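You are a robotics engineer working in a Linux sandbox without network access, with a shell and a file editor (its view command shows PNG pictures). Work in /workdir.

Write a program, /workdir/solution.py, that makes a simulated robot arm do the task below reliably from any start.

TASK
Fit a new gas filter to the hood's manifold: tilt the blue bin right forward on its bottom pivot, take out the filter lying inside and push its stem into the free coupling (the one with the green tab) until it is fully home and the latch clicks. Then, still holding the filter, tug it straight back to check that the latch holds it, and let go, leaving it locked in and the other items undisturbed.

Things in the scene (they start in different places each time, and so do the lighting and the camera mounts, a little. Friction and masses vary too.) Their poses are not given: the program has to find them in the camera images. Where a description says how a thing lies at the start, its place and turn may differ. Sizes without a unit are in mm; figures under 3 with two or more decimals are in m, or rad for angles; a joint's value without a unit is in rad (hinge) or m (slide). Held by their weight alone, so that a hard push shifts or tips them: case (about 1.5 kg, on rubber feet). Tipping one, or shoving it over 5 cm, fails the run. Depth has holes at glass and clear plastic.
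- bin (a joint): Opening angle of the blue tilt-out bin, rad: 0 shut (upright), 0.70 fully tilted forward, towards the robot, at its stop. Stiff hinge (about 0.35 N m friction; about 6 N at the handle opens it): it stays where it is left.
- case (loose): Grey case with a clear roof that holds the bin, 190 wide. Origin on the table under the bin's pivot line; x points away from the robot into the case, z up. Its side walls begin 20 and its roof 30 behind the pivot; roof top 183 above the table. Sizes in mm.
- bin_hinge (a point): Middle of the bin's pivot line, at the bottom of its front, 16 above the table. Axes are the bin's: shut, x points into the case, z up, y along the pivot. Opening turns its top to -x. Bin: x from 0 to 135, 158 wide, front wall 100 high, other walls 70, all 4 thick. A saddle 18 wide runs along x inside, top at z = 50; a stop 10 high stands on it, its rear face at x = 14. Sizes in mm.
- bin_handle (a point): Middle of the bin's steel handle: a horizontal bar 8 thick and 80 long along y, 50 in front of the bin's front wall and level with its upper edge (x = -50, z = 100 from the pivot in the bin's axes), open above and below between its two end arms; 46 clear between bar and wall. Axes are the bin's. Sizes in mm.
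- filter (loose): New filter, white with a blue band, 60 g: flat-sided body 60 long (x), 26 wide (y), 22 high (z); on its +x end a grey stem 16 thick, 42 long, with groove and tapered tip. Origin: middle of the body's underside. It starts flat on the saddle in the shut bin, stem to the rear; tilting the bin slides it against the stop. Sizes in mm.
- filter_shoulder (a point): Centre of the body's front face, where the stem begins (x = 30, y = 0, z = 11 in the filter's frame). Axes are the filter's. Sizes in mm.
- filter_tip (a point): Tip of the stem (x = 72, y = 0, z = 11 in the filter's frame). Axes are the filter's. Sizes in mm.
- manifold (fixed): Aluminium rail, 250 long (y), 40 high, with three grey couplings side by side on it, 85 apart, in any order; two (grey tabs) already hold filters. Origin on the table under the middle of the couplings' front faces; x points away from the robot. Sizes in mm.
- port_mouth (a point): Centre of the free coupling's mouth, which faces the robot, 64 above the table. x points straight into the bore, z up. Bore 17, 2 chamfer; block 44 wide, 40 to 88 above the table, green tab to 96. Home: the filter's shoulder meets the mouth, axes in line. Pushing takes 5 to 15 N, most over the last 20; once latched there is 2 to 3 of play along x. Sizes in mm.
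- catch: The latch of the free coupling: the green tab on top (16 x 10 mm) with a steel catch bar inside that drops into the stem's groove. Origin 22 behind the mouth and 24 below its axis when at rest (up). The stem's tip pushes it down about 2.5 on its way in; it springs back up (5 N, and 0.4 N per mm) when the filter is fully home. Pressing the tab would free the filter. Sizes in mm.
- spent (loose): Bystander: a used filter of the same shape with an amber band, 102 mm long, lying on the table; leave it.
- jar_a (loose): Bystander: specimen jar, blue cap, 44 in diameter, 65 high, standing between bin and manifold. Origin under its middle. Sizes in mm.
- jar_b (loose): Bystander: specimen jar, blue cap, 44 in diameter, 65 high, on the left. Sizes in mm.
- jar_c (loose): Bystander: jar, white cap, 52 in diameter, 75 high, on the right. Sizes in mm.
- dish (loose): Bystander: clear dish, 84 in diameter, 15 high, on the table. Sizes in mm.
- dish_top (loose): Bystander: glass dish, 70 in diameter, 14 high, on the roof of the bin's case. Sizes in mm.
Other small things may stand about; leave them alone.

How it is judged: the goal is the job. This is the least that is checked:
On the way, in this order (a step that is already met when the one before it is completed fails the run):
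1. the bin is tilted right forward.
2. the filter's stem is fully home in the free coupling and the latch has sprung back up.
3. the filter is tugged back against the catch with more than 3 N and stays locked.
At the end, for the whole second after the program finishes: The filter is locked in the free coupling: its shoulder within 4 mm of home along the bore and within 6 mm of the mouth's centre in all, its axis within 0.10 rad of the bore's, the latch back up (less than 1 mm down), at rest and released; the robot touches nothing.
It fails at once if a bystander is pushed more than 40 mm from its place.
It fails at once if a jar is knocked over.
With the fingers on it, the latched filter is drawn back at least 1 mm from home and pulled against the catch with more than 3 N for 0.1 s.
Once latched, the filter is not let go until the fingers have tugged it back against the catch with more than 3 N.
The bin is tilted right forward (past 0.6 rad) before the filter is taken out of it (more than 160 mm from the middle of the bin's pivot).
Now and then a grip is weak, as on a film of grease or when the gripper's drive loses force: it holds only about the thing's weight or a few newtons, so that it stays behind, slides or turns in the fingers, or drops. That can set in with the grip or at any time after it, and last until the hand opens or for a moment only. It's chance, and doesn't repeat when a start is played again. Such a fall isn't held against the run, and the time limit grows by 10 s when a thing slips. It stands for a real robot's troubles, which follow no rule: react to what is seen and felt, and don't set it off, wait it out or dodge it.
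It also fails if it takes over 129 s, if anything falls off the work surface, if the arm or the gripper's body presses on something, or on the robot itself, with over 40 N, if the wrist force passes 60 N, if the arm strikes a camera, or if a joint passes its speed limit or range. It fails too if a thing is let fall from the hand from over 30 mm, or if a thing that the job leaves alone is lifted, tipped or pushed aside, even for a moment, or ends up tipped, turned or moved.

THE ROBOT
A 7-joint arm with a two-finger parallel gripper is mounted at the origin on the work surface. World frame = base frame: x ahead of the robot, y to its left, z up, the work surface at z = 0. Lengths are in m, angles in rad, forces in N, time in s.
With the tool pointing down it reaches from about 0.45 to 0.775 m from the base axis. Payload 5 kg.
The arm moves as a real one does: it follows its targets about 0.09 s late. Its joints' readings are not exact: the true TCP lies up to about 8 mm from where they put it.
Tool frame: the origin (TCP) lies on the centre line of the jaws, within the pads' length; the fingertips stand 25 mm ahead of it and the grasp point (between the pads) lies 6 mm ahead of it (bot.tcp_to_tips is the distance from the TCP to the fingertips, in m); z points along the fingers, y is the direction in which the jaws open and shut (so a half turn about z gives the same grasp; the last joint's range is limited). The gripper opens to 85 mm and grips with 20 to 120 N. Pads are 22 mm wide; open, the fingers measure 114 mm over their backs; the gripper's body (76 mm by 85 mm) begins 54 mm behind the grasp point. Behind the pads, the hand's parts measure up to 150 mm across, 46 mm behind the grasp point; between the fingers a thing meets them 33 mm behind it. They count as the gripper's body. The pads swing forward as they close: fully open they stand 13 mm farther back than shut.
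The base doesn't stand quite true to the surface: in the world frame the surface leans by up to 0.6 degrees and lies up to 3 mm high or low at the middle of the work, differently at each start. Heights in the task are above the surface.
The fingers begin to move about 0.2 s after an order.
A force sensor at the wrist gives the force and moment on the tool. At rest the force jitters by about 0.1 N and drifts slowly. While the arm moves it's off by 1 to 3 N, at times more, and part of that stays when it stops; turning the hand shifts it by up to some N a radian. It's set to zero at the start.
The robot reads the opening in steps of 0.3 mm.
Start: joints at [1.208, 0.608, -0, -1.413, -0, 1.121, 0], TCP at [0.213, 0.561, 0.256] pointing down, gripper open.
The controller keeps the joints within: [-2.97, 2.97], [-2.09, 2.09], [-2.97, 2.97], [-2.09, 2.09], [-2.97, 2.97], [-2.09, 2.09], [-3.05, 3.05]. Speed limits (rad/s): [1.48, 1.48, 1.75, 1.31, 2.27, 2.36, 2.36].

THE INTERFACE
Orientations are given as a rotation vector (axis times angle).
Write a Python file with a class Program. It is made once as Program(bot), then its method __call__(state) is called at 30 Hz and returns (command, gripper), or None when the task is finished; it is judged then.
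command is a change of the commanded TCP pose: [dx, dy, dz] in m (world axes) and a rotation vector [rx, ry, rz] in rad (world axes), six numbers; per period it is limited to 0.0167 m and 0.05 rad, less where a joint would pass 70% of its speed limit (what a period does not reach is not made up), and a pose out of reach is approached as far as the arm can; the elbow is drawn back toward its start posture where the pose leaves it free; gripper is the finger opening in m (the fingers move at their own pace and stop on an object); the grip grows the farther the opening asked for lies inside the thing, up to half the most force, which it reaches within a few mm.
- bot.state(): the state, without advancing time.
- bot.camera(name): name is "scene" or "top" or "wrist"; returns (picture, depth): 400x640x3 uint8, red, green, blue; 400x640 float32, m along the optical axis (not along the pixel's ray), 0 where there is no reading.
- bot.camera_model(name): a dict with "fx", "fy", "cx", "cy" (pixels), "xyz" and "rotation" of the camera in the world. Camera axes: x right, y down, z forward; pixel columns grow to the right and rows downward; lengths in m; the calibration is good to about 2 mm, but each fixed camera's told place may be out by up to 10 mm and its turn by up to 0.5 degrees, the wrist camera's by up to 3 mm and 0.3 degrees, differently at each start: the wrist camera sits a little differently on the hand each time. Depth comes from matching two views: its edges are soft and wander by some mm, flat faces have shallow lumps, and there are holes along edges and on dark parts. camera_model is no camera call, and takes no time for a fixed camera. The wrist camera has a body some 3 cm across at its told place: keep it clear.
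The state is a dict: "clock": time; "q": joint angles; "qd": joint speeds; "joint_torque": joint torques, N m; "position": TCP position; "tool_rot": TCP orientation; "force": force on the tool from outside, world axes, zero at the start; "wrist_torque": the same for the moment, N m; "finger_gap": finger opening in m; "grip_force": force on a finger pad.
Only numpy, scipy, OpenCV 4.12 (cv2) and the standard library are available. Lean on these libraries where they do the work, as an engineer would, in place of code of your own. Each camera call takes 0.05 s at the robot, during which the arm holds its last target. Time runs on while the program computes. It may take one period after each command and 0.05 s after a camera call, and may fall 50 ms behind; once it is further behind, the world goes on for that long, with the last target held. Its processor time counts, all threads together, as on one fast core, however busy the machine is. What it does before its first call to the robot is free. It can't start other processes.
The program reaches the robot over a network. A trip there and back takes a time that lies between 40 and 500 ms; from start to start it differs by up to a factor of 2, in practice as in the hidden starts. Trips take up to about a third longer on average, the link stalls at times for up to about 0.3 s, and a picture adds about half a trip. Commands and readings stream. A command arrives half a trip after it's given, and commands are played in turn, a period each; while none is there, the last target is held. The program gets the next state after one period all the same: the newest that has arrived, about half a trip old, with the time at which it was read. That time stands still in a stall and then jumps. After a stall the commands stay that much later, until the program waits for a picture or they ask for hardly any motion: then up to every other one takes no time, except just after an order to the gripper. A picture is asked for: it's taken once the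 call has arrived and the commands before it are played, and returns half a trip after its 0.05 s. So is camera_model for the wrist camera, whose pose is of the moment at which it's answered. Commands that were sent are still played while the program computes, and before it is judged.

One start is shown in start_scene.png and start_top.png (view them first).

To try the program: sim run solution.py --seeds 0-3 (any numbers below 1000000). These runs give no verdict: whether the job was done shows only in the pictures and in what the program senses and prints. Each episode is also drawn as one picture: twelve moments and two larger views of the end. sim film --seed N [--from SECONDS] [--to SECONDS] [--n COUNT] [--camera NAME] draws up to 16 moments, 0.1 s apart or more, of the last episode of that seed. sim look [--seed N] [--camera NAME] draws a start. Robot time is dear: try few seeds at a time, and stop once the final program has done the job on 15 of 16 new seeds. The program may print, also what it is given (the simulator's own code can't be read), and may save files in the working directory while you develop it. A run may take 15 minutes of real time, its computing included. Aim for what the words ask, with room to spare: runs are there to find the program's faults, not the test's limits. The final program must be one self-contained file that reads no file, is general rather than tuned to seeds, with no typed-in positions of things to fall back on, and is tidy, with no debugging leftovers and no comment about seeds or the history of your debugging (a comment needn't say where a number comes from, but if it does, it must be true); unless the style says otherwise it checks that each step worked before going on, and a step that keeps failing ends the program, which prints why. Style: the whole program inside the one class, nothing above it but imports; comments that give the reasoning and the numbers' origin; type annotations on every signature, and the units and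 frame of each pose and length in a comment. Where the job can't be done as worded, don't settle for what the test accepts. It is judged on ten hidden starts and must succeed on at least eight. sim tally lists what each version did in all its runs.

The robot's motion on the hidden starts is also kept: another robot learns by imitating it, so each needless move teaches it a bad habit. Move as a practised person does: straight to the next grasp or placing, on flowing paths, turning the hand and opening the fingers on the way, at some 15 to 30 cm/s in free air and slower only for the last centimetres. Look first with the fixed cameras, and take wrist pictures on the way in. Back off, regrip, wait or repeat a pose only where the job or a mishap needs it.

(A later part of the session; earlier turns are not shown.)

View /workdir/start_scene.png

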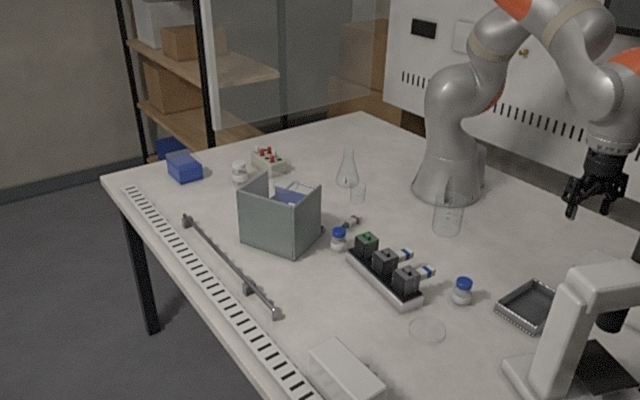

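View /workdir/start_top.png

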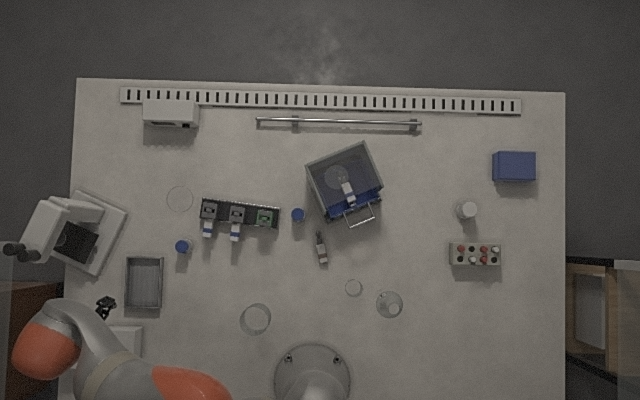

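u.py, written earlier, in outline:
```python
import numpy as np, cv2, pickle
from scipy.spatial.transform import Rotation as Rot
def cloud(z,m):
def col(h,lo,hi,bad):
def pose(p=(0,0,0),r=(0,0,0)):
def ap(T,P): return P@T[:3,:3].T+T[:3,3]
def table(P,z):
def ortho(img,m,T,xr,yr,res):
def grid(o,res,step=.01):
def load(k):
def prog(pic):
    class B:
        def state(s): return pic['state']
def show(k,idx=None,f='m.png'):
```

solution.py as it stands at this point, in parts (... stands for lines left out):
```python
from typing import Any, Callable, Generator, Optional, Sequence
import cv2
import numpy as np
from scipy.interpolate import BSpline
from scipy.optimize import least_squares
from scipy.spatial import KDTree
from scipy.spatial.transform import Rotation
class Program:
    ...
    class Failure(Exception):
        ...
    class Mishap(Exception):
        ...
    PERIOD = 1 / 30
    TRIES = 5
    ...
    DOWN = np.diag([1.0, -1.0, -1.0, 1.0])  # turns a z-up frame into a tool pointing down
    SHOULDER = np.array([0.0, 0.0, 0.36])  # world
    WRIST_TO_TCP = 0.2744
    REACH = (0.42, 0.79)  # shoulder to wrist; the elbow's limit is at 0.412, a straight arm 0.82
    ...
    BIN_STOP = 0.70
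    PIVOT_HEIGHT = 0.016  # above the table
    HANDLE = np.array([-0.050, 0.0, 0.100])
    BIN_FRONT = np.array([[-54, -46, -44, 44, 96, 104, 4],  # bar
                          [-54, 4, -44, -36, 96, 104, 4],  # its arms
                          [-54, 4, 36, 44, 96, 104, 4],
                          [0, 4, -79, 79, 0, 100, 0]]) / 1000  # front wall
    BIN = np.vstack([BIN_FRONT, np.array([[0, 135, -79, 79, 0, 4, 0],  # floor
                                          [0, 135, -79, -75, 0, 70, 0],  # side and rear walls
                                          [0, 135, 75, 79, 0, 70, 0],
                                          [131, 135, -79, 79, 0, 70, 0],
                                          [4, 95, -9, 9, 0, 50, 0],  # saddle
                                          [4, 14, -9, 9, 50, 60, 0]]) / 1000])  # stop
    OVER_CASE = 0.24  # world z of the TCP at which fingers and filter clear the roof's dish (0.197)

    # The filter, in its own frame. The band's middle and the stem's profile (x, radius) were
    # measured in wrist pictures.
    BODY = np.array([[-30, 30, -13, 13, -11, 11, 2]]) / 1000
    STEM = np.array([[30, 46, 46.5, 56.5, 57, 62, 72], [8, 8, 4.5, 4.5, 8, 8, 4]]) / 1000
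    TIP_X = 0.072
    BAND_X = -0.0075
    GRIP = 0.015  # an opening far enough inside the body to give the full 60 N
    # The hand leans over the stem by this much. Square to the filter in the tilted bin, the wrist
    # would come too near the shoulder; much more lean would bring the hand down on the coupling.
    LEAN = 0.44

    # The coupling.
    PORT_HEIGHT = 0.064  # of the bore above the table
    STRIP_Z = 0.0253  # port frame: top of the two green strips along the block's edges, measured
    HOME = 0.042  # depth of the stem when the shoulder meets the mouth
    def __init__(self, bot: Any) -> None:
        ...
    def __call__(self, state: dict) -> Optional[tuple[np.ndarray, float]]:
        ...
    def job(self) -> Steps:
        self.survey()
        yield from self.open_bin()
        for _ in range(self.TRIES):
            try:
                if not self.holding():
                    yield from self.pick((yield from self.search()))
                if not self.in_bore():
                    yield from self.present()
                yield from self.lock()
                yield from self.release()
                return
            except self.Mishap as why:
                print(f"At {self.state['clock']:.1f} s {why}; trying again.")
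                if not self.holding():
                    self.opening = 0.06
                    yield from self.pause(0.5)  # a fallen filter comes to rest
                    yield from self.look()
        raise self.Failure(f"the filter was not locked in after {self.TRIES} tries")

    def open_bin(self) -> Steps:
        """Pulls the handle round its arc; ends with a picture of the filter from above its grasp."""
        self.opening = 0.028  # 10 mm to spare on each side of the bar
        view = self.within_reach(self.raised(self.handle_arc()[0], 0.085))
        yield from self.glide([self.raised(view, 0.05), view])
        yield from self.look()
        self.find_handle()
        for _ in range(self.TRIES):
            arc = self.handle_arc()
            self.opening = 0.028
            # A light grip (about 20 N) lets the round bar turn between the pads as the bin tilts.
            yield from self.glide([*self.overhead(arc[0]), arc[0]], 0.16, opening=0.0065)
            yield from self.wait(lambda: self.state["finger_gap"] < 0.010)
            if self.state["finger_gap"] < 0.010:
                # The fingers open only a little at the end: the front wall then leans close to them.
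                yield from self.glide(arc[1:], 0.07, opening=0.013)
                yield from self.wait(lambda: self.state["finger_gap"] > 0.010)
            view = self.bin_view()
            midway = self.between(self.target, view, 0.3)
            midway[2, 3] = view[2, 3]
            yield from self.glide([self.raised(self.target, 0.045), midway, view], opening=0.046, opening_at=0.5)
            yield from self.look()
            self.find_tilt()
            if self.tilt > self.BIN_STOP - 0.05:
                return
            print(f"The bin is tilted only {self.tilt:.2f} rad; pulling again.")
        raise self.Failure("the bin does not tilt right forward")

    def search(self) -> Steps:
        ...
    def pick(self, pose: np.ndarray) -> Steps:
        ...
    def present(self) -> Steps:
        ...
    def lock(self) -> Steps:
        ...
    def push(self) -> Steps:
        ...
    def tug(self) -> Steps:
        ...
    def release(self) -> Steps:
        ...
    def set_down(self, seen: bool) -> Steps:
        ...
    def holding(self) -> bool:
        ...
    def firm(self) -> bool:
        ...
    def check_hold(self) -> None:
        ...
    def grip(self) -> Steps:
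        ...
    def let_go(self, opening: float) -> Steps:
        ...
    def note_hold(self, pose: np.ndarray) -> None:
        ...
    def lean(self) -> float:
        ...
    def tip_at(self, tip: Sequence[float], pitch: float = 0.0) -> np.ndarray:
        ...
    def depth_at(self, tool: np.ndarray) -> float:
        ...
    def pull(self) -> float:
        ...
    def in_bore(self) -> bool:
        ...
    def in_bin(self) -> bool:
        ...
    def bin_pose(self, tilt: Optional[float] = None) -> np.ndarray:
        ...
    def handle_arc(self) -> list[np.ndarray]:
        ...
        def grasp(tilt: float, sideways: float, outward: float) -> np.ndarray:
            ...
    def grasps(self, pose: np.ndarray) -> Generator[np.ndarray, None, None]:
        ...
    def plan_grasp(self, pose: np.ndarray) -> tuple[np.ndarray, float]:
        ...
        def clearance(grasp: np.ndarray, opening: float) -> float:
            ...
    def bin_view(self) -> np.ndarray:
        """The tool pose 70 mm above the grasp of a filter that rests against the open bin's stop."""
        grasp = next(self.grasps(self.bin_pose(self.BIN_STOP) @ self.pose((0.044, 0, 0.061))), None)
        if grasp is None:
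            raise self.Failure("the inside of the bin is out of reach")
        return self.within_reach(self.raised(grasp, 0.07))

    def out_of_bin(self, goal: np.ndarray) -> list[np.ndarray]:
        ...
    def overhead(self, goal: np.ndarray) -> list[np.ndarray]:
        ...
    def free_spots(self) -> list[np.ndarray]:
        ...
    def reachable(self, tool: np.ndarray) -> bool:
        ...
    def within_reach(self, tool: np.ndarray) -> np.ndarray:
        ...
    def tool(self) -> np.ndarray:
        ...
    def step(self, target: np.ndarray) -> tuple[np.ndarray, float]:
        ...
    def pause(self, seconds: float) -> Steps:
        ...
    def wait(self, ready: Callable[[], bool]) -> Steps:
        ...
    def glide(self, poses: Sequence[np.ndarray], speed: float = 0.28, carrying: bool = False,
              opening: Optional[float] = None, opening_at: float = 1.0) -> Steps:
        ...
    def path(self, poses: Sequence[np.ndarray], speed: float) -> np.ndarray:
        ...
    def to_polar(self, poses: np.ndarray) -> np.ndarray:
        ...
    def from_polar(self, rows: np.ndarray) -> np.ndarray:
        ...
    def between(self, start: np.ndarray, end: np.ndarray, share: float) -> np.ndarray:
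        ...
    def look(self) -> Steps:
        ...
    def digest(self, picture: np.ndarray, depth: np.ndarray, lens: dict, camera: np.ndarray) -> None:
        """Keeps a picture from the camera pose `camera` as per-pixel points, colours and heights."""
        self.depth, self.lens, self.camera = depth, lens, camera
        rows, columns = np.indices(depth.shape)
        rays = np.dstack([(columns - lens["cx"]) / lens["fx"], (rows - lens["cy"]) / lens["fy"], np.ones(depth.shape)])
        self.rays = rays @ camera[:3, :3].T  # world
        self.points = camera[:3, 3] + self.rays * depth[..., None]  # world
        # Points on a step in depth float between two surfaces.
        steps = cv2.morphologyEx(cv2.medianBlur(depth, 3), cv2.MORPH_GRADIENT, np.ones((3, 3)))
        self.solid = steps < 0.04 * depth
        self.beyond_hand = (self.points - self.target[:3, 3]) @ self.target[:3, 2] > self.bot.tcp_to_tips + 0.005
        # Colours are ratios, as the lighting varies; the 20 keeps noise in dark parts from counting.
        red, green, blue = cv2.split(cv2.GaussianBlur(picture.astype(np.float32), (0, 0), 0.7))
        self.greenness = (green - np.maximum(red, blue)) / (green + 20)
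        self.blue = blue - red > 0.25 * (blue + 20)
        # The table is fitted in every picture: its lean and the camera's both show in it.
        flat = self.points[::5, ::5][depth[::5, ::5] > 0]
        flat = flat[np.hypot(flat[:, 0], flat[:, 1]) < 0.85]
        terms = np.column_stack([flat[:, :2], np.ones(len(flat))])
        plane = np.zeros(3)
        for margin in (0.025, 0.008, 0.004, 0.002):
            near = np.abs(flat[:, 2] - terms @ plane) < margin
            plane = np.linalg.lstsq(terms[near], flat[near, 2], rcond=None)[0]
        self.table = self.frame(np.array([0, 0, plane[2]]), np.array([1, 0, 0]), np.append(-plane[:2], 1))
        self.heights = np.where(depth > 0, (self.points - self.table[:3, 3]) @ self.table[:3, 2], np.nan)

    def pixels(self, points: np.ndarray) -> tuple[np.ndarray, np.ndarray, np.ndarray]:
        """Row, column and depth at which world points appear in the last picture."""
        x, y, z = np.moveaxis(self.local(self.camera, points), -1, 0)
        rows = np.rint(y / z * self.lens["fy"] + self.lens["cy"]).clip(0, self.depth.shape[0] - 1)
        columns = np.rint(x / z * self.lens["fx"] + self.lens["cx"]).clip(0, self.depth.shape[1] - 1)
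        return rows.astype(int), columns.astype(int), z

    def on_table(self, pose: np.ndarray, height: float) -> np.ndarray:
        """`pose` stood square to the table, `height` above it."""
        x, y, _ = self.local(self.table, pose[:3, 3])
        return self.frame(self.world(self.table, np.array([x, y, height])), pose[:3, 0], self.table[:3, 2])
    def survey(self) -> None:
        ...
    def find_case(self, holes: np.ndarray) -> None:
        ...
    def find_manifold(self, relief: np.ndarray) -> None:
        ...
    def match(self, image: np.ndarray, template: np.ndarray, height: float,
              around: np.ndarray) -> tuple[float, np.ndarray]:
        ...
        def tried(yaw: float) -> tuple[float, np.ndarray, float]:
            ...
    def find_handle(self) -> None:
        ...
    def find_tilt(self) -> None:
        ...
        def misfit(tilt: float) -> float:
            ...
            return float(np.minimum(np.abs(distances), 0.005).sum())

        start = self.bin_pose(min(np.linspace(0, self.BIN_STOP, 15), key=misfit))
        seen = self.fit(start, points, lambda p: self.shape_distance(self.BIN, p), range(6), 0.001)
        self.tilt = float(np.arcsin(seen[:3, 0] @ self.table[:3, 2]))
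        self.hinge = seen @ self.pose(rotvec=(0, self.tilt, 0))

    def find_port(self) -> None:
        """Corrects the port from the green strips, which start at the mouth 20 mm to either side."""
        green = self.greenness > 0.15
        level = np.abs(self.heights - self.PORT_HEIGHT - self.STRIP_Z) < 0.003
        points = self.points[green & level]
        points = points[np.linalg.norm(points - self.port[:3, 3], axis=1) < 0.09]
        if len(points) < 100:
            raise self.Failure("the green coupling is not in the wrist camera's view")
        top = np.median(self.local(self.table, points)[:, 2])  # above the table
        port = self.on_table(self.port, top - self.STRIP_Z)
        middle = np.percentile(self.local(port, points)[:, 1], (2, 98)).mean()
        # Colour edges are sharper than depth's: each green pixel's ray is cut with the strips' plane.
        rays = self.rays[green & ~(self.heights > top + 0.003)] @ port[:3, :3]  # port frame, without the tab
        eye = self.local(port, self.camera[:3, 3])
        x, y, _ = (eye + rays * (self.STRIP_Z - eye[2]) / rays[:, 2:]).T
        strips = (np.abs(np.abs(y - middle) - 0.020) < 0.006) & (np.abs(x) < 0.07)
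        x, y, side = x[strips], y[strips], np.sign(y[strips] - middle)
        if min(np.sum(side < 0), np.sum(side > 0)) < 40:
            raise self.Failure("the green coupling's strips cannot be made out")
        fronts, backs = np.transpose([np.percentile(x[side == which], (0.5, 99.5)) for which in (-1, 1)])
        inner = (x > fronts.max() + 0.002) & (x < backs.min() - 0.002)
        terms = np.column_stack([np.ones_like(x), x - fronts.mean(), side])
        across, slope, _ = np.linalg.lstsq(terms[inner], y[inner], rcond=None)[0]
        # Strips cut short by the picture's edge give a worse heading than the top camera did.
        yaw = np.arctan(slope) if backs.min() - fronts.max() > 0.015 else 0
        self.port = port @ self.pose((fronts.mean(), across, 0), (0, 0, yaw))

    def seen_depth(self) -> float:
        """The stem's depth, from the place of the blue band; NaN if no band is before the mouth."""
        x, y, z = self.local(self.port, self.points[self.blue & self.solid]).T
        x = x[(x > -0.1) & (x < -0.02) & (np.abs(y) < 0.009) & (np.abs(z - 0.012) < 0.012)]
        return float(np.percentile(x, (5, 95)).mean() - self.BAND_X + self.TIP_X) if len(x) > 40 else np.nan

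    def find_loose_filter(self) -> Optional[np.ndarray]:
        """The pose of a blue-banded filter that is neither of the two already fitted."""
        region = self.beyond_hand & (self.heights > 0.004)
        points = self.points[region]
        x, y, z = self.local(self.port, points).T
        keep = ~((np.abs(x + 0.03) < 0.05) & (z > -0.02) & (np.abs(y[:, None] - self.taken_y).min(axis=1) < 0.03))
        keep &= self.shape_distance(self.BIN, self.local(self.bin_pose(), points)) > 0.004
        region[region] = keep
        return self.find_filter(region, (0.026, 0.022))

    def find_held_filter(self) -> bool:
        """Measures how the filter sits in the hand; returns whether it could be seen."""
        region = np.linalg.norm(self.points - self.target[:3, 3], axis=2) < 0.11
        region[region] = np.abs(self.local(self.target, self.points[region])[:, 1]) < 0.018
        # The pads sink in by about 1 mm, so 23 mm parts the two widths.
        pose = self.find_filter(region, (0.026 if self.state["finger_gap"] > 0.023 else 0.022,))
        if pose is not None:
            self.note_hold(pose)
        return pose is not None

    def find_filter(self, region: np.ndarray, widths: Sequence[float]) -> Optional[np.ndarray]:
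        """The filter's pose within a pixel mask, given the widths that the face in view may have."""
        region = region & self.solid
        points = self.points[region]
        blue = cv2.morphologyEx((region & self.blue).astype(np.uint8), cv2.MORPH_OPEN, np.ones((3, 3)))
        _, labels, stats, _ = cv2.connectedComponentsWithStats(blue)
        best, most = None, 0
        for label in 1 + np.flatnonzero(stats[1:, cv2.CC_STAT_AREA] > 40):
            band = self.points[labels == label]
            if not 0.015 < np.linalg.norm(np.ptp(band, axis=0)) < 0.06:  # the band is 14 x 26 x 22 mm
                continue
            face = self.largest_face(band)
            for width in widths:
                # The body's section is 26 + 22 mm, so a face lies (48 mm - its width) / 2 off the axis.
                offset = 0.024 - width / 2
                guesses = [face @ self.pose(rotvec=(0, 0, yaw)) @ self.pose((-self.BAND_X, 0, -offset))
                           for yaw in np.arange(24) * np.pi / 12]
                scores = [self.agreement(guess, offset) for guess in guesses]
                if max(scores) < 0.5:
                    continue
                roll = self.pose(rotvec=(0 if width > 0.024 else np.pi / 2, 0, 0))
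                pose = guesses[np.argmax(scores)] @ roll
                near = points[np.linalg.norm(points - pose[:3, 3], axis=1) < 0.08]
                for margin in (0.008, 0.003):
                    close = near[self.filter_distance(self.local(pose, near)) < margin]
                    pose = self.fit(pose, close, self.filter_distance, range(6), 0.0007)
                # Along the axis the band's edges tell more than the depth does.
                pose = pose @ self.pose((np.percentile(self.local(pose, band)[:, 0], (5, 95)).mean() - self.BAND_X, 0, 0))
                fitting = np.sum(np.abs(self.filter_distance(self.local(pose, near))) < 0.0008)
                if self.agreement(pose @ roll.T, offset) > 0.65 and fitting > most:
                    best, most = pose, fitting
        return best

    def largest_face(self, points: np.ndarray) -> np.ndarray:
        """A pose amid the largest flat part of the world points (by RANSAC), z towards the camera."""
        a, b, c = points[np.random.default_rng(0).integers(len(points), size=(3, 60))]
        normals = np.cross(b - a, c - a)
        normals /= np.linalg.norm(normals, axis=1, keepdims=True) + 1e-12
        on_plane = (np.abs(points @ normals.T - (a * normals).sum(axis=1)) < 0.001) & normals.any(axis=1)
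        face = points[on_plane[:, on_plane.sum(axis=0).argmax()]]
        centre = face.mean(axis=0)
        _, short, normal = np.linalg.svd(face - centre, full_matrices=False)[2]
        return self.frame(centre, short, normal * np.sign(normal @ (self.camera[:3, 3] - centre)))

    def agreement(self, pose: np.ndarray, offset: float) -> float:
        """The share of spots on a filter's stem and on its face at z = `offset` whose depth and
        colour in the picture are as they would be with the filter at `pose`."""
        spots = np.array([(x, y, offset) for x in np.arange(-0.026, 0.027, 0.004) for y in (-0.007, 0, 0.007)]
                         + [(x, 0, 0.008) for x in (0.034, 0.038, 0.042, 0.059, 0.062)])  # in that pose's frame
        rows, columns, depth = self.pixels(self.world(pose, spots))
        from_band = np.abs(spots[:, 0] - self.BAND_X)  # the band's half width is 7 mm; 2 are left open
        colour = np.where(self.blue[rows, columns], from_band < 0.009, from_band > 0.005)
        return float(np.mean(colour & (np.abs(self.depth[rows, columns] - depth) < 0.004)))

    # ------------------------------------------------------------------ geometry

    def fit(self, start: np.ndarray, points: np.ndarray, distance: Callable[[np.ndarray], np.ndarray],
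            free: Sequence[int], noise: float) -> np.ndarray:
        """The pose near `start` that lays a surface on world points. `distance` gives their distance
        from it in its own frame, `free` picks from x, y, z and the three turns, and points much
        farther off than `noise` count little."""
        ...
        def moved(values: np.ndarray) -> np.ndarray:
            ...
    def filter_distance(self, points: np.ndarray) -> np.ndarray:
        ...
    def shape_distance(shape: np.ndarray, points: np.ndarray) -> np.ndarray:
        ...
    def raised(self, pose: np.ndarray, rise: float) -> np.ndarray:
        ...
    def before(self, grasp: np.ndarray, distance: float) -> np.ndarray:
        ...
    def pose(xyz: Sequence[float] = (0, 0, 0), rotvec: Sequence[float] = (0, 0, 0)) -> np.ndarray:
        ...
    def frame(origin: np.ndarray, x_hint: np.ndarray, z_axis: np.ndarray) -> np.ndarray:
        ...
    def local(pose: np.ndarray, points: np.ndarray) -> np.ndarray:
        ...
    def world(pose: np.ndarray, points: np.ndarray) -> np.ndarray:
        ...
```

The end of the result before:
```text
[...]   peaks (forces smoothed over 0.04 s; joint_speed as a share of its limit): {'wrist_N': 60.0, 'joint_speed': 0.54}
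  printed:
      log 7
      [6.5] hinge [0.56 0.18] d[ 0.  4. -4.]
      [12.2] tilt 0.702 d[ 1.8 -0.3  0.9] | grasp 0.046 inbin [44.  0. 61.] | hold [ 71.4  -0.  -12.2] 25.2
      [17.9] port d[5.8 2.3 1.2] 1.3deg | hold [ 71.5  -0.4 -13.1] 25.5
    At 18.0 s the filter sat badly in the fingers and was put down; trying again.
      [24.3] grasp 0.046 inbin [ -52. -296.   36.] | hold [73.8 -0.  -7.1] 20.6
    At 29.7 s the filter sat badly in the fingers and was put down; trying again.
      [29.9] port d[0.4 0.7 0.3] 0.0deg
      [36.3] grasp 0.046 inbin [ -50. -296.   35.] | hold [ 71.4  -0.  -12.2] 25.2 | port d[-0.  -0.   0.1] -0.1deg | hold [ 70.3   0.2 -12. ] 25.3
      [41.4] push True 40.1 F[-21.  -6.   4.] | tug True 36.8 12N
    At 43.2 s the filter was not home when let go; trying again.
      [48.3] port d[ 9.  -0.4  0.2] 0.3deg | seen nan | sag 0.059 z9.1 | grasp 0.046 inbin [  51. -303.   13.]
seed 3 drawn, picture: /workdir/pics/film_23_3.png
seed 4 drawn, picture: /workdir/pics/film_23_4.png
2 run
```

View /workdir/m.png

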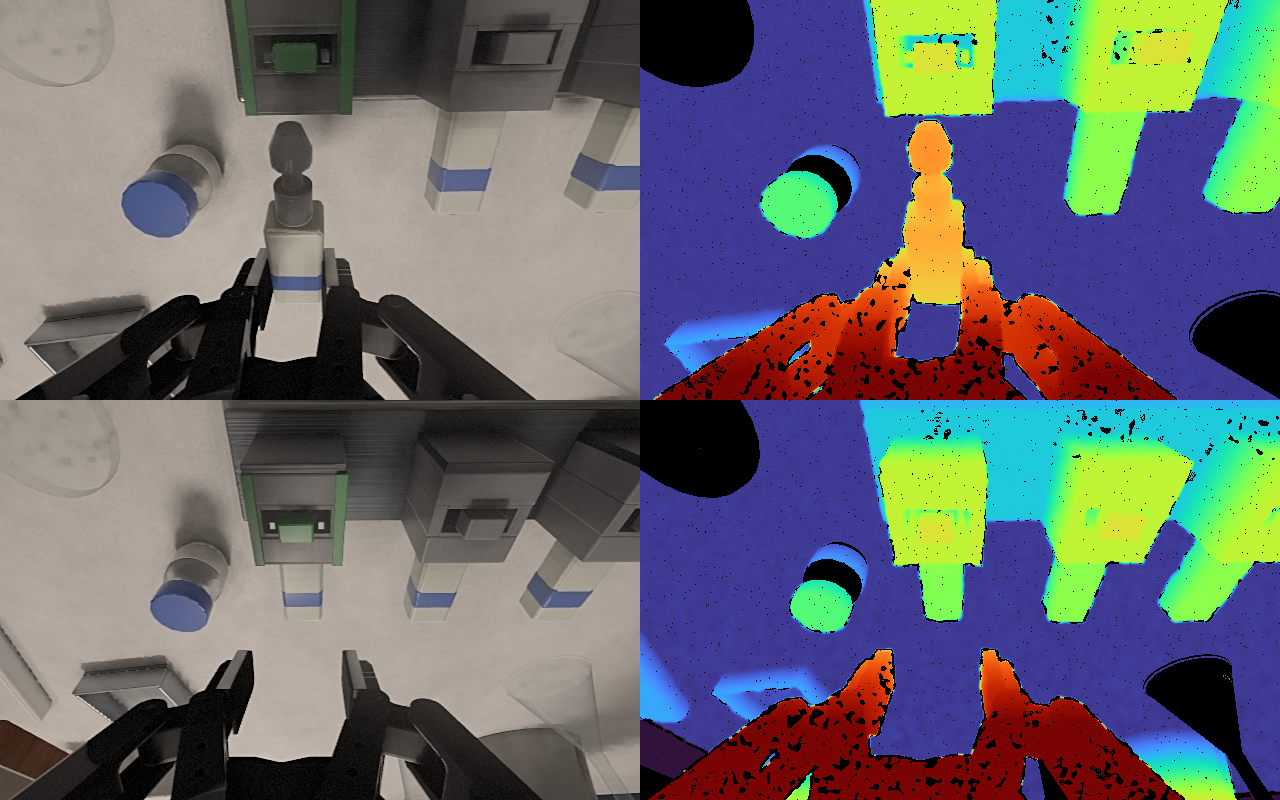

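```bash
cd /workdir; cat > t7.py <<'E'
from u import *
o=[]
for k,idx in ((4,[4]),(6,[3,5]),(7,[3,5,8])):
    L,P=load(k); print(k,[round(p['state']['clock'],1) for p in P])
    for i in idx:
        i=min(i,len(P)-1); im=P[i]['im'][:340,170:470]; f=cv2.GaussianBlur(im.astype('f4'),(0,0),.7); r,g,b=cv2.split(f)
        o.append(np.vstack([im[...,::-1],col((g-np.maximum(r,b))/(g+20),-.1,.3,r<0),col((b-r)/(b+20),-.1,.5,r<0)]))
cv2.imwrite('m.png',np.hstack(o))
E
python3 t7.py; python3 -c "
from u import *
trace(6,43,47,'port',4); trace(7,46,50,'port',4)"
```

View /workdir/m.png

```text
4 [0.0, 4.8, 10.4, 15.2, 22.2]
6 [0.0, 4.7, 10.7, 14.9, 19.7, 23.3, 28.1, 31.9, 35.2, 40.0, 43.6]
7 [0.0, 3.9, 10.2, 14.7, 19.2, 21.2, 25.8, 30.8, 35.1, 43.2, 44.4, 46.4]
43.12 cmd [-4. -0. 50.] is [-21.75  -2.17  42.03] F [ 0.3 -0.7 -0.3] M [-0.02 -0.35  0.01] op 15.0 gap 24.5 g 59
43.68 cmd [-3.9 -0.  50. ] is [-3.87 -0.02 50.  ] F [ 0.  -0.9 -1.4] M [-0.02 -0.23 -0.01] op 15.0 gap 24.5 g 59
43.83 cmd [-3.6 -0.  50.2] is [-3.85 -0.04 50.  ] F [-0.  -0.9 -1.3] M [-0.02 -0.22  0.  ] op 15.0 gap 24.5 g 59
43.92 cmd [ 2.3  0.1 53.2] is [-3.84 -0.04 50.  ] F [-0.  -0.8 -1.3] M [-0.02 -0.22 -0.  ] op 15.0 gap 24.5 g 59
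44.08 cmd [14.6  0.1 59.9] is [-3.77 -0.07 50.03] F [-0.  -0.9 -1.3] M [-0.02 -0.21 -0.  ] op 15.0 gap 24.5 g 59
44.20 cmd [22.8  0.1 72.8] is [-2.49 -0.08 50.68] F [-0.8 -0.6 -1.8] M [-0.02 -0.16  0.01] op 15.0 gap 24.5 g 59
44.34 cmd [23.4  0.2 85.3] is [ 7.04  0.   55.36] F [ 0.2 -0.4 -1.3] M [-0.02 -0.12 -0.  ] op 15.0 gap 24.5 g 59
44.49 cmd [23.4  0.2 81.7] is [19.19 -0.01 65.79] F [ 0.2  0.2 -2.1] M [-0.01 -0.03 -0.01] op 15.0 gap 24.5 g 59
44.59 cmd [20.6  0.1 69.1] is [22.65  0.12 76.08] F [ 0.3 -0.7 -1.1] M [-0.02 -0.   -0.01] op 15.0 gap 24.5 g 59
44.76 cmd [10.4  0.3 61. ] is [23.65  0.3  84.98] F [ 0.3 -0.8  1.5] M [-0.01  0.01 -0.  ] op 15.0 gap 24.5 g 59
44.88 cmd [-2.1  0.4 56.9] is [22.9   0.11 75.97] F [ 0.9 -1.3 -1.1] M [-0.03 -0.02 -0.02] op 15.0 gap 24.5 g 59
45.01 cmd [-14.2   0.3  51.7] is [17.01  0.13 65.75] F [ 0.8 -0.8 -1.3] M [-0.01 -0.02 -0.02] op 15.0 gap 24.5 g 59
45.16 cmd [-25.2   0.2  44.5] is [ 4.22  0.31 58.9 ] F [ 0.8 -0.1 -1.8] M [-0.02  0.01 -0.  ] op 15.0 gap 24.5 g 59
45.27 cmd [-34.8   0.2  35.6] is [-6.56  0.34 55.09] F [ 0.3 -0.7 -1.1] M [ 0.01  0.03 -0.01] op 15.0 gap 24.5 g 59
45.42 cmd [-42.3   0.2  24.8] is [-18.93   0.29  48.72] F [-0.2 -0.5 -0.9] M [-0.02  0.03  0.  ] op 15.0 gap 24.5 g 59
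45.55 cmd [-48.1   0.1  13. ] is [-29.37   0.25  40.78] F [ 0.4 -1.5 -0.4] M [-0.02  0.01 -0.01] op 15.0 gap 24.5 g 59
45.67 cmd [-52.9   0.1   0.8] is [-37.62   0.22  31.69] F [-0.  -1.3  0.1] M [-0.    0.03 -0.01] op 15.0 gap 24.5 g 59
45.81 cmd [-56.6   0.  -10.8] is [-44.47   0.17  20.51] F [ 0.4 -0.5 -0.2] M [-0.02  0.02 -0.  ] op 15.0 gap 24.5 g 59
45.92 cmd [-58.3   0.  -17.1] is [-49.29   0.09  10.01] F [-0.6 -1.2 -0.4] M [-0.02  0.01 -0.01] op 15.0 gap 24.5 g 59
46.08 cmd [-58.6  -0.  -18.1] is [-54.29   0.04  -3.69] F [-0.8  0.1 -1.3] M [-0.01  0.02  0.  ] op 15.0 gap 24.5 g 59
46.62 cmd [ 29.5  -3.3 191.4] is [ 29.45  -3.38 191.85] F [-0.   1.5 -0.2] M [ 0.06 -0.   -0.02] op 46.0 gap 60.0 g 0
46.77 cmd [ 30.   -2.8 188.4] is [ 29.45  -3.38 191.85] F [-0.1  1.5 -0.3] M [ 0.07  0.   -0.01] op 46.0 gap 60.0 g 0
46.90 cmd [ 30.6  -1.7 182.8] is [ 29.45  -3.38 191.85] F [-0.1  1.5 -0.2] M [ 0.05  0.   -0.02] op 46.0 gap 60.0 g 0
47.02 cmd [ 30.7  -0.5 176.4] is [ 29.47  -3.32 191.66] F [ 0.1  1.4 -0.5] M [ 0.06  0.01 -0.01] op 46.0 gap 60.0 g 0
47.17 cmd [ 30.2   0.6 162.4] is [ 29.72  -2.96 189.71] F [-0.7  1.5 -0. ] M [ 0.05 -0.   -0.01] op 46.0 gap 46.2 g 0
47.28 cmd [ 29.7   1.1 137.1] is [ 30.35  -2.24 185.76] F [-0.3  1.6  0.4] M [ 0.04 -0.09 -0.01] op 46.0 gap 45.9 g 0
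47.43 cmd [ 29.7   0.9 114.7] is [ 30.81  -1.   178.88] F [0.2 2.3 0.4] M [ 0.03 -0.19 -0.03] op 46.0 gap 45.9 g 0
47.57 cmd [29.9  0.5 93.4] is [ 30.69   0.17 169.33] F [-0.8  2.   1.7] M [ 0.02 -0.27 -0.03] op 46.0 gap 45.9 g 0
47.68 cmd [30.1  0.1 72.4] is [ 30.28   0.88 151.02] F [1.8 0.8 0.2] M [ 0.01 -0.41 -0.02] op 46.0 gap 45.9 g 0
47.83 cmd [30.4 -0.1 51.3] is [ 29.81   0.99 124.43] F [ 2.1  2.5 -0.1] M [-0.   -0.45 -0.02] op 46.0 gap 45.9 g 0
47.95 cmd [30.7 -0.  30.3] is [ 29.82   0.73 105.41] F [0.6 1.9 0.9] M [-0.01 -0.45 -0.02] op 46.0 gap 45.9 g 0
48.11 cmd [30.9  0.3 10.9] is [30.09  0.27 80.41] F [-0.3  2.1  1. ] M [-0.01 -0.44 -0.02] op 46.0 gap 45.9 g 0
48.23 cmd [31.   0.6  0.4] is [30.34  0.05 60.7 ] F [0.4 1.2 1.2] M [ 0.   -0.44 -0.03] op 15.0 gap 45.9 g 0
48.35 cmd [31.1  0.7 -1.2] is [30.56 -0.04 42.29] F [ 0.8  1.2 -0.2] M [-0.01 -0.45 -0.02] op 15.0 gap 45.9 g 0
48.51 cmd [31.1  0.7 -1.2] is [30.86  0.15 18.07] F [ 1.6  1.5 -0.3] M [-0.01 -0.46 -0.03] op 15.0 gap 45.9 g 0
48.64 cmd [31.1  0.7 -1.2] is [30.86  0.54  3.62] F [ 0.2  1.7 -1.5] M [-0.02 -0.48 -0.03] op 15.0 gap 45.9 g 0
48.73 cmd [31.1  0.7 -1.2] is [30.9   0.67 -0.13] F [ 0.6  1.6 -1.1] M [ 0.01 -0.48 -0.03] op 15.0 gap 45.9 g 0
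48.88 cmd [31.1  0.7 -1.2] is [31.03  0.7  -1.24] F [0.6 1.6 0.2] M [-0.   -0.45 -0.03] op 15.0 gap 31.5 g 0
49.01 cmd [34.1 -0.   0. ] is [32.16  0.6  -1.38] F [ 0.  -2.5  4.6] M [-0.73 -0.13  0.15] op 15.0 gap 24.8 g 60
49.17 cmd [37.1  0.   0. ] is [32.16  0.6  -1.38] F [-0.1 -2.3  4.4] M [-0.73 -0.13  0.16] op 15.0 gap 24.8 g 60
49.30 cmd [39.  0.  0.] is [32.16  0.61 -1.38] F [-0.1 -2.3  4.5] M [-0.74 -0.12  0.16] op 15.0 gap 24.8 g 60
49.42 cmd [40.1  0.   0. ] is [32.52  0.34 -0.74] F [-0.5  0.5 -3.9] M [-0.31 -0.34  0.02] op 15.0 gap 24.8 g 59
49.58 cmd [40.8 -0.   0. ] is [33.63  0.27 -1.16] F [-34.5  -1.8  -5.6] M [-0.64  6.12  0.56] op 15.0 gap 24.8 g 60
```

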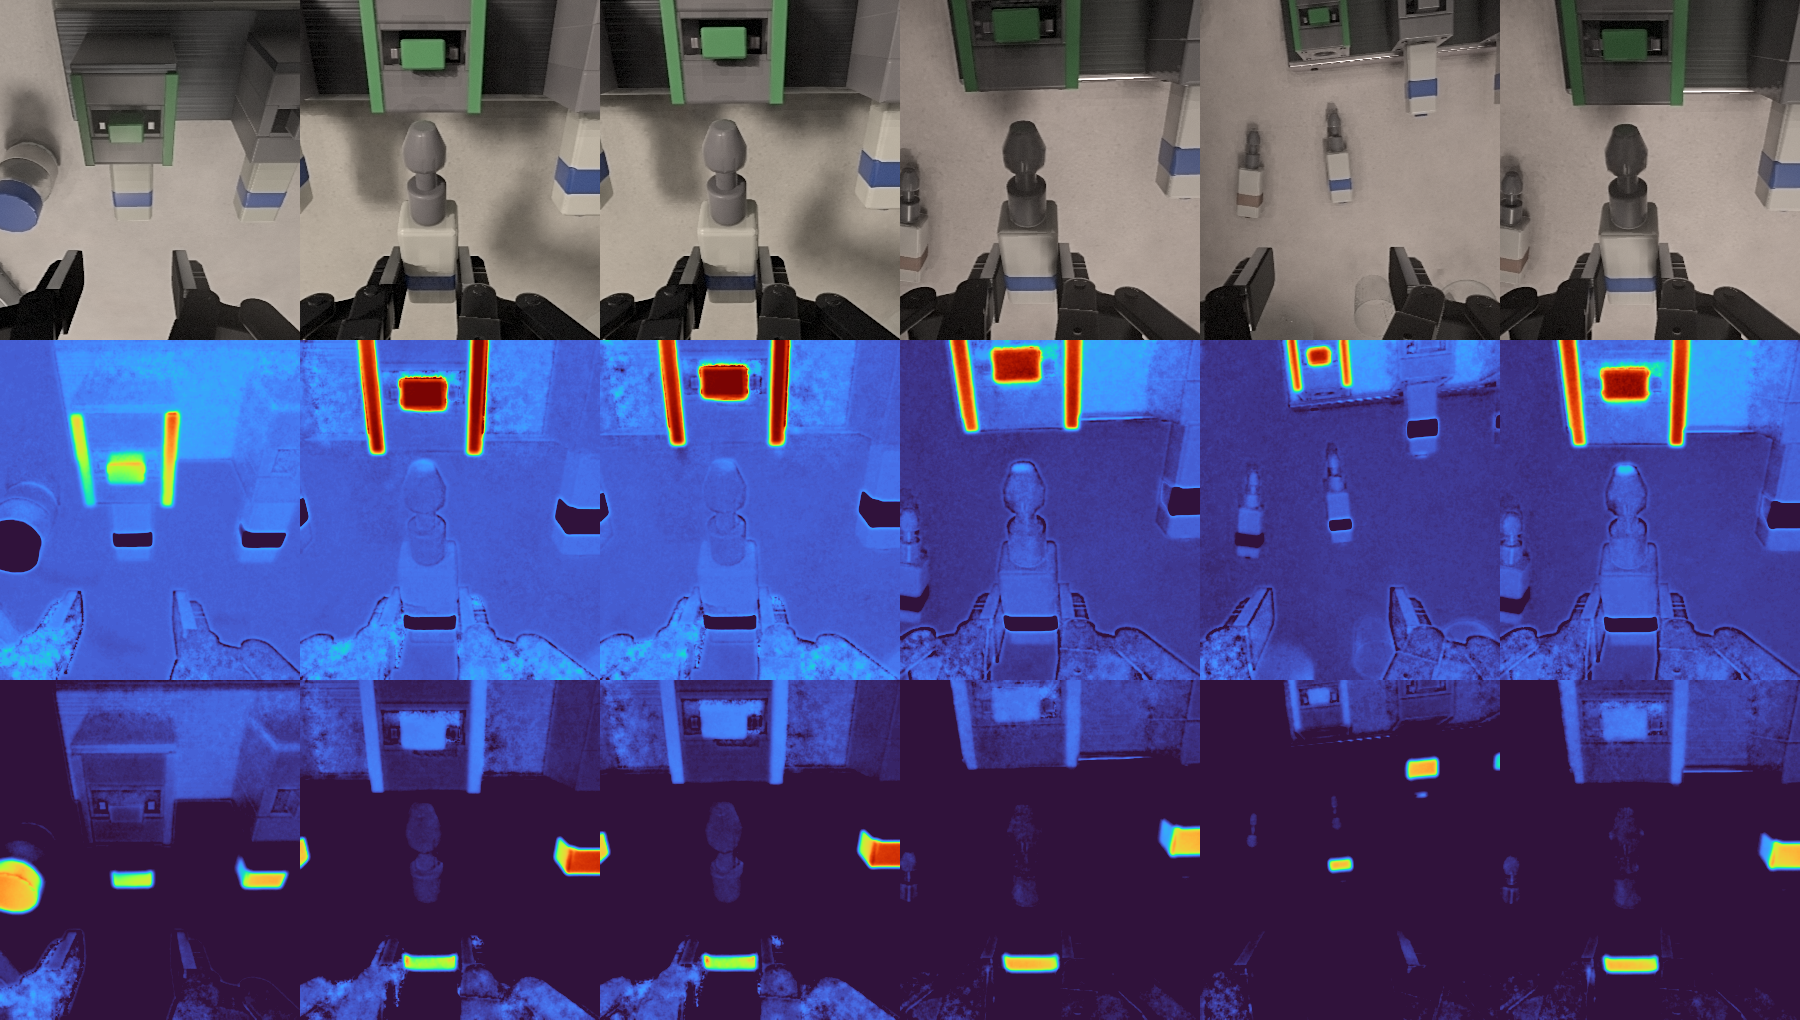

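```bash
cd /workdir; python3 - <<'E'
s=open('solution.py').read()
def rep(a,b):
    global s
    assert s.count(a)==1,a
    s=s.replace(a,b)
def between(a,b,new):
    global s
    i=s.index(a); j=s.index(b,i); s=s[:i]+new+s[j:]
between("        # Colours are ratios","        # The table is fitted","")
rep('''        self.heights = np.where(depth > 0, (self.points - self.table[:3, 3]) @ self.table[:3, 2], np.nan)
''','''        self.heights = np.where(depth > 0, (self.points - self.table[:3, 3]) @ self.table[:3, 2], np.nan)
        # Colours are ratios, balanced so that the table is grey; the 20 mutes noise in dark parts.
        grey = picture[::5, ::5][np.abs(self.heights[::5, ::5]) < 0.004].mean(axis=0)
        red, green, blue = cv2.split(cv2.GaussianBlur(picture * (grey.mean() / grey).astype(np.float32), (0, 0), 0.7))
        self.greenness = (green - np.maximum(red, blue)) / (green + 20)
        self.green = self.coloured(self.greenness, 0.04)
        self.blue = self.coloured((blue - np.maximum(red, green)) / (blue + 20), 0.08)

    @staticmethod
    def coloured(strength: np.ndarray, least: float) -> np.ndarray:
        """Mask of a colour. Glare pales it, so an edge is put at half the strongest value near by."""
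        return strength > np.maximum(least, cv2.dilate(strength, np.ones((5, 5))) / 2)
''')
between("    def find_port(self)","    def largest_face",'''    def find_port(self) -> None:
        """Corrects the port from the green strips, which start at the mouth 20 mm to either side."""
        level = np.abs(self.heights - self.PORT_HEIGHT - self.STRIP_Z) < 0.003
        level[level] = np.linalg.norm(self.points[level] - self.port[:3, 3], axis=1) < 0.09
        points = self.points[self.green & level]
        if len(points) < 100:
            raise self.Failure("the green coupling is not in the wrist camera's view")
        top = np.median(self.local(self.table, points)[:, 2])  # above the table
        port = self.on_table(self.port, top - self.STRIP_Z)
        middle = np.percentile(self.local(port, points)[:, 1], (5, 95)).mean()
        # Colour edges are sharper than depth's: each green pixel's ray is cut with the strips' plane.
        rays = self.rays[self.green & ~(self.heights > top + 0.003)] @ port[:3, :3]  # port frame, without the tab
        eye = self.local(port, self.camera[:3, 3])
        x, y, _ = (eye + rays * (self.STRIP_Z - eye[2]) / rays[:, 2:]).T
        strips = (np.abs(np.abs(y - middle) - 0.020) < 0.006) & (np.abs(x) < 0.07)
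        x, y, side = x[strips], y[strips], np.sign(y[strips] - middle)
        if min(np.sum(side < 0), np.sum(side > 0)) < 40:
            raise self.Failure("the green coupling's strips cannot be made out")
        fronts, backs = np.transpose([np.percentile(x[side == which], (0.5, 99.5)) for which in (-1, 1)])
        front = fronts.mean()
        # Should glare hide the strips' ends, the block's edge in the depth serves instead.
        block = self.local(port, self.points[level & self.solid])
        edge = np.percentile(block[np.abs(block[:, 1] - middle) < 0.018, 0], 1)
        self.edge = (edge - front, fronts[0] - fronts[1], backs.min() - fronts.max())
        if abs(edge - front) > 0.0025:
            front = edge
        inner = (x > fronts.max() + 0.002) & (x < backs.min() - 0.002)
        # Strips cut short by the picture's edge would give a worse heading than the top camera did.
        if backs.min() - fronts.max() > 0.015:
            terms = np.column_stack([np.ones_like(x), x - front, side])
            across, slope, _ = np.linalg.lstsq(terms[inner], y[inner], rcond=None)[0]
        else:
            across, slope = (y[side < 0].mean() + y[side > 0].mean()) / 2, 0
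        self.port = port @ self.pose((front, across, 0), (0, 0, np.arctan(slope)))

    def seen_depth(self) -> float:
        """The stem's depth, from the rear edge of the body's top; NaN if no body is before the mouth."""
        x, y, z = self.local(self.port, self.points[self.solid]).T
        x = x[(x > -0.105) & (x < -0.01) & (np.abs(y) < 0.008) & (np.abs(z - 0.010) < 0.007)]
        return float(np.percentile(x, 1) + self.TIP_X - self.BODY[0, 0]) if len(x) > 200 else np.nan

    def find_loose_filter(self) -> Optional[np.ndarray]:
        """The pose of the filter: on the bin's saddle, or wherever a blue band leads to one."""
        region = self.solid & self.beyond_hand & (self.heights > 0.004)
        points = self.points[region]
        x, y, z = self.local(self.port, points).T
        fitted = (np.abs(x + 0.03) < 0.05) & (z > -0.02) & (np.abs(y[:, None] - self.taken_y).min(axis=1) < 0.03)
        region[region] = ~fitted & (self.shape_distance(self.BIN, self.local(self.bin_pose(), points)) > 0.004)
        return self.best_filter([*self.band_guesses(region), self.bin_pose() @ self.pose(self.ON_SADDLE)], region)

    def find_held_filter(self) -> bool:
        """Measures how the filter sits in the hand; returns whether it could be seen."""
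        region = self.solid & (np.linalg.norm(self.points - self.target[:3, 3], axis=2) < 0.11)
        region[region] = np.abs(self.local(self.target, self.points[region])[:, 1]) < 0.018
        expected = self.target @ self.tip_in_hand @ self.pose((-self.TIP_X, 0, 0))
        guesses = [expected, expected @ self.QUARTER_ROLL, *self.band_guesses(region)]
        # The pads sink in by about 1 mm, so a gap of 23 mm parts the body's two widths.
        across = 1 if self.state["finger_gap"] > 0.023 else 2
        pose = self.best_filter([guess for guess in guesses if abs(guess[:3, across] @ self.target[:3, 1]) > 0.8], region)
        if pose is not None:
            self.note_hold(pose)
        return pose is not None

    def band_guesses(self, region: np.ndarray) -> list[np.ndarray]:
        """Rough filter poses about the blue patches within a pixel mask that could be its band."""
        blue = cv2.morphologyEx((region & self.blue).astype(np.uint8), cv2.MORPH_OPEN, np.ones((3, 3)))
        _, labels, stats, _ = cv2.connectedComponentsWithStats(blue)
        guesses = []
        for label in 1 + np.flatnonzero(stats[1:, cv2.CC_STAT_AREA] > 40):
            band = self.points[labels == label]
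            if 0.015 < np.linalg.norm(np.ptp(band, axis=0)) < 0.055:  # the band is 14 x 26 x 22 mm
                face = self.largest_face(band)
                # The face in view is a wide one, 11 mm off the axis, or a narrow one, 13 mm off it.
                for offset, roll in ((0.011, np.eye(4)), (0.013, self.QUARTER_ROLL)):
                    middle = self.pose((-self.BAND_X, 0, -offset)) @ roll
                    guess = max((face @ self.pose(rotvec=(0, 0, yaw)) @ middle for yaw in np.arange(24) * np.pi / 12),
                                key=self.agreement)
                    if self.agreement(guess) > 0.5:
                        guesses.append(guess)
        return guesses

    def best_filter(self, guesses: Sequence[np.ndarray], region: np.ndarray) -> Optional[np.ndarray]:
        """Fits the filter to the points of a pixel mask from each guessed pose; the best fit, if good."""
        points = self.points[region]
        best, most = None, 0
        for pose in guesses:
            near = points[np.linalg.norm(points - pose[:3, 3], axis=1) < 0.08]
            for margin in (0.008, 0.003):
                close = near[self.filter_distance(self.local(pose, near)) < margin]
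                if len(close) > 150:
                    pose = self.fit(pose, close, self.filter_distance, range(6), 0.0007)
            fitting = np.sum(np.abs(self.filter_distance(self.local(pose, near))) < 0.0008)
            self.dbg(self.agreement(pose), fitting, pose)
            if fitting > max(most, 150) and self.agreement(pose) > 0.7:
                best, most = pose, fitting
        return best

    def dbg(self, *a): pass

''')
between("    def agreement(self","    # ------------------------------------------------------------------ geometry",'''    def agreement(self, pose: np.ndarray) -> float:
        """The share of spots along a filter at `pose`, on the side that faces the camera, where the
        picture has the right depth, and no blue outside the band."""
        _, y, z = self.local(pose, self.camera[:3, 3])
        # Filter frame: the way out of that side, the way across it, and how far it is off the axis.
        out, across, offset = ((0, np.sign(y), 0), (0, 0, 1), 0.013) if abs(y) > abs(z) else ((0, 0, np.sign(z)), (0, 1, 0), 0.011)
        body = [(x, offset, side) for x in np.arange(-0.026, 0.027, 0.004) for side in (-0.007, 0, 0.007)]
        stem = [(x, 0.008, 0) for x in (0.034, 0.038, 0.042, 0.059, 0.062)]
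        spots = np.array(body + stem) @ np.array([(1, 0, 0), out, across])
        rows, columns, depth = self.pixels(self.world(pose, spots))
        stray_blue = self.blue[rows, columns] & (np.abs(spots[:, 0] - self.BAND_X) > 0.010)
        return float(np.mean(~stray_blue & (np.abs(self.depth[rows, columns] - depth) < 0.004)))

''')
rep('''    GRIP = 0.015''','''    QUARTER_ROLL = np.array([[1, 0, 0, 0], [0, 0, -1, 0], [0, 1, 0, 0], [0, 0, 0, 1.0]])  # about the stem
    ON_SADDLE = (0.044, 0, 0.061)  # bin frame: the body's centre when it rests against the stop
    GRIP = 0.015''')
rep("self.pose((0.044, 0, 0.061))","self.pose(self.ON_SADDLE)")
rep('''        yield from self.look()
        self.find_port()
        if not self.seen_depth()''','''        yield from self.look()
        if not self.seen_depth()''')
open('solution.py','w').write(s)
E
cat > t8.py <<'E'
from u import *
import sys,time
for k in map(int,sys.argv[1:]):
    L,P=load(k)
    for i,pic in enumerate(P):
        if i<2: continue
        p=prog(pic); p.opening=pic.get('opening',.046); p.dbg=lambda a,n,T:print(f'({a:.2f},{n})',end='')
        if not hasattr(p,'taken_y'): continue
        st=pic['state']; print(k,i,f"t{st['clock']:.0f} gap{st['finger_gap']*1e3:.0f} g{st['grip_force']:.0f}",end=' '); t=time.process_time()
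        if i==2: p.find_tilt()
        if st['finger_gap']<.03 and p.opening==.015:
            h=p.port; p.find_port(); print('port',(p.local(h,p.port[:3,3])*1e3).round(1),np.degrees(p.port[:3,0]@h[:3,1]).round(1),np.round(np.array(getattr(p,'edge',0))*1e3,1),end=' ')
            e=p.tip_in_hand; print(p.find_held_filter(),((p.tip_in_hand-e)[:3,3]*1e3).round(1),end=' ')
        else:
            T=p.find_loose_filter(); print(None if T is None else ((p.local(p.bin_pose() if i==2 else p.port,T[:3,3])*1e3).round(1),T[2,1:3].round(2)),f'seen {p.seen_depth()*1e3:.1f}',end=' ')
        print(f'{time.process_time()-t:.2f}s')
E
OMP_NUM_THREADS=1 python3 t8.py 2 3 4 5 6 7
```

```text
2 2 t11 gap46 g0 (0.94,1977)(0.94,1693)(0.94,1977)(array([43.8,  3.5, 60.7]), array([-0.01,  0.79])) seen nan 0.07s
2 3 t15 gap25 g59 port [ 2.   0.3 -3.6] 2.2 [ 0.7  2.4 32.7] (0.94,5961)(0.91,5960)True [-0.2 -0.5  0.1] 0.04s
2 4 t23 gap46 g0 (0.74,1625)(0.74,1619)(0.02,0)(array([-30.1,   2.4,  -2.4]), array([-0.04,  1.  ])) seen 42.6 0.10s
3 2 t10 gap46 g0 (0.96,2143)(0.94,1813)(0.96,2145)(array([43.8,  3.4, 60.9]), array([-0.03,  0.78])) seen nan 0.06s
3 3 t14 gap24 g59 port [-4.5  6.4 -0.2] 1.0 [ 0.7  1.2 38.9] (1.00,6306)(1.00,6304)True [-0.2 -0.3  0.3] 0.04s
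3 4 t23 gap46 g0 (0.77,1701)(0.77,1652)(0.00,0)(array([-30.2,  -0.2,  -1.8]), array([-0.01,  1.  ])) seen 42.3 0.05s
4 2 t10 gap46 g0 (0.96,2152)(0.96,1947)(0.96,2150)(array([44.3, -3.3, 61.1]), array([-0.  ,  0.77])) seen nan 0.08s
4 3 t15 gap24 g59 port [-4.8 -0.2 -1.8] 0.9 [ 0.7  0.4 39.8] (0.94,6271)(0.96,6304)True [ 0.3 -1.6 -0.1] 0.04s
4 4 t22 gap46 g0 (0.77,1726)(0.70,1699)(0.15,0)(array([-30.1,  -1.1,  -1. ]), array([0.04, 1.  ])) seen 43.6 0.08s
5 2 t10 gap46 g0 (0.96,2152)(0.96,1864)(0.96,2152)(array([44.4, -0.6, 61.1]), array([-0.01,  0.77])) seen nan 0.06s
5 3 t14 gap24 g59 port [1.4 4.6 1.4] 0.6 [ 1.   0.4 33.3] (0.96,6360)(0.96,6356)True [-0.5 -0.2 -0.2] 0.04s
5 4 t23 gap46 g0 (0.72,1550)(0.70,1548)(0.00,0)(array([-28.3,   1.2,  -1. ]), array([-0.03,  1.  ])) seen 45.2 0.07s
6 2 t11 gap46 g0 (0.94,2144)(0.96,1857)(0.94,2135)(array([44.4, -4.1, 61.2]), array([0.01, 0.77])) seen nan 0.07s
6 3 t15 gap24 g59 port [-4.5  0.8 -0.5] -0.3 [ 1.4 -0.5 39.3] (1.00,6429)(1.00,6454)True [ 0.6 -0.1 -0.3] 0.04s
6 4 t20 gap60 g0 (1.00,2422)(1.00,2143)(0.00,0)(array([-120.9,   -4.6,  -53.3]), array([0.02, 1.  ])) seen nan 0.04s
6 5 t23 gap24 g59 port [-0.9  0.1  0.2] 0.2 [ 1.4 -0.  35.9] (0.96,6438)(0.96,6436)True [ 0.9 -0.2 -1.2] 0.04s
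6 6 t28 gap60 g0 (1.00,2371)(1.00,2178)(0.00,0)(array([-120.7,   -4.5,  -53.4]), array([0.02, 1.  ])) seen nan 0.05s
6 7 t32 gap60 g0 (1.00,2472)(1.00,2145)(0.00,0)(array([-120.7,   -4.1,  -53.2]), array([0.01, 1.  ])) seen nan 0.05s
6 8 t35 gap24 g59 port [-0.6  0.1 -0. ] 0.1 [ 1.5 -0.1 35.6] (0.96,6386)(0.98,6407)True [ 0.7  0.2 -1. ] 0.05s
6 9 t40 gap60 g0 (0.98,2376)(0.98,2202)(0.00,0)(array([-121.4,   -2.4,  -53.5]), array([0.01, 1.  ])) seen nan 0.05s
6 10 t44 gap24 g59 port [-0.6 -0.  -0.1] 0.1 [ 1.3 -0.1 35.6] (1.00,6545)(1.00,6497)True [ 1.1 -0.3 -1.5] 0.04s
7 2 t10 gap46 g0 (0.91,2200)(0.94,1913)(0.91,2205)(array([44.3,  1.6, 61.2]), array([-0.02,  0.78])) seen nan 0.07s
7 3 t15 gap25 g24 port [5.5 2.3 1.1] 1.4 [ 0.3  0.7 29.1] (0.96,6483)(0.96,6478)True [ 0.6 -0.3 -1.1] 0.04s
7 4 t19 gap60 g0 (1.00,3086)(1.00,2818)(0.00,0)(array([-125.3,    1.2,  -53.2]), array([0.02, 1.  ])) seen nan 0.03s
7 5 t21 gap60 g0 (1.00,1008)(1.00,970)(0.00,0)(array([-124.2,    2.4,  -53.8]), array([-0.03,  1.  ])) seen nan 0.07s
7 6 t26 gap24 g65 port [-0.2  0.7  0.2] 0.1 [ 0.4  0.4 34.2] (0.94,6639)(0.96,6630)True [ 0.5 -0.4  3.4] 0.05s
7 7 t31 gap60 g0 (1.00,2347)(1.00,2129)(0.00,0)(array([-122.1,    2. ,  -53.4]), array([-0.02,  1.  ])) seen nan 0.04s
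7 8 t35 gap25 g59 port [-0.5 -0.  -0. ] -0.0 [ 0.6 -0.  35.6] (0.96,6235)(0.96,6234)True [-0.7  0.5  0. ] 0.05s
7 9 t43 gap46 g0 (0.74,1612)(0.77,1613)(0.13,0)(array([-30.1,   0.1,  -3.6]), array([ 1.  , -0.06])) seen 42.6 0.08s
7 10 t44 gap60 g0 (0.79,1655)(0.66,1633)(0.13,0)(array([-46.6,   1.1,  -2.7]), array([0.07, 1.  ])) seen 35.1 0.06s
7 11 t46 gap60 g0 (0.87,854)(0.89,868)(0.00,0)(array([-39. ,   0.6,  -5. ]), array([ 1.  , -0.05])) seen 34.9 0.05s
```

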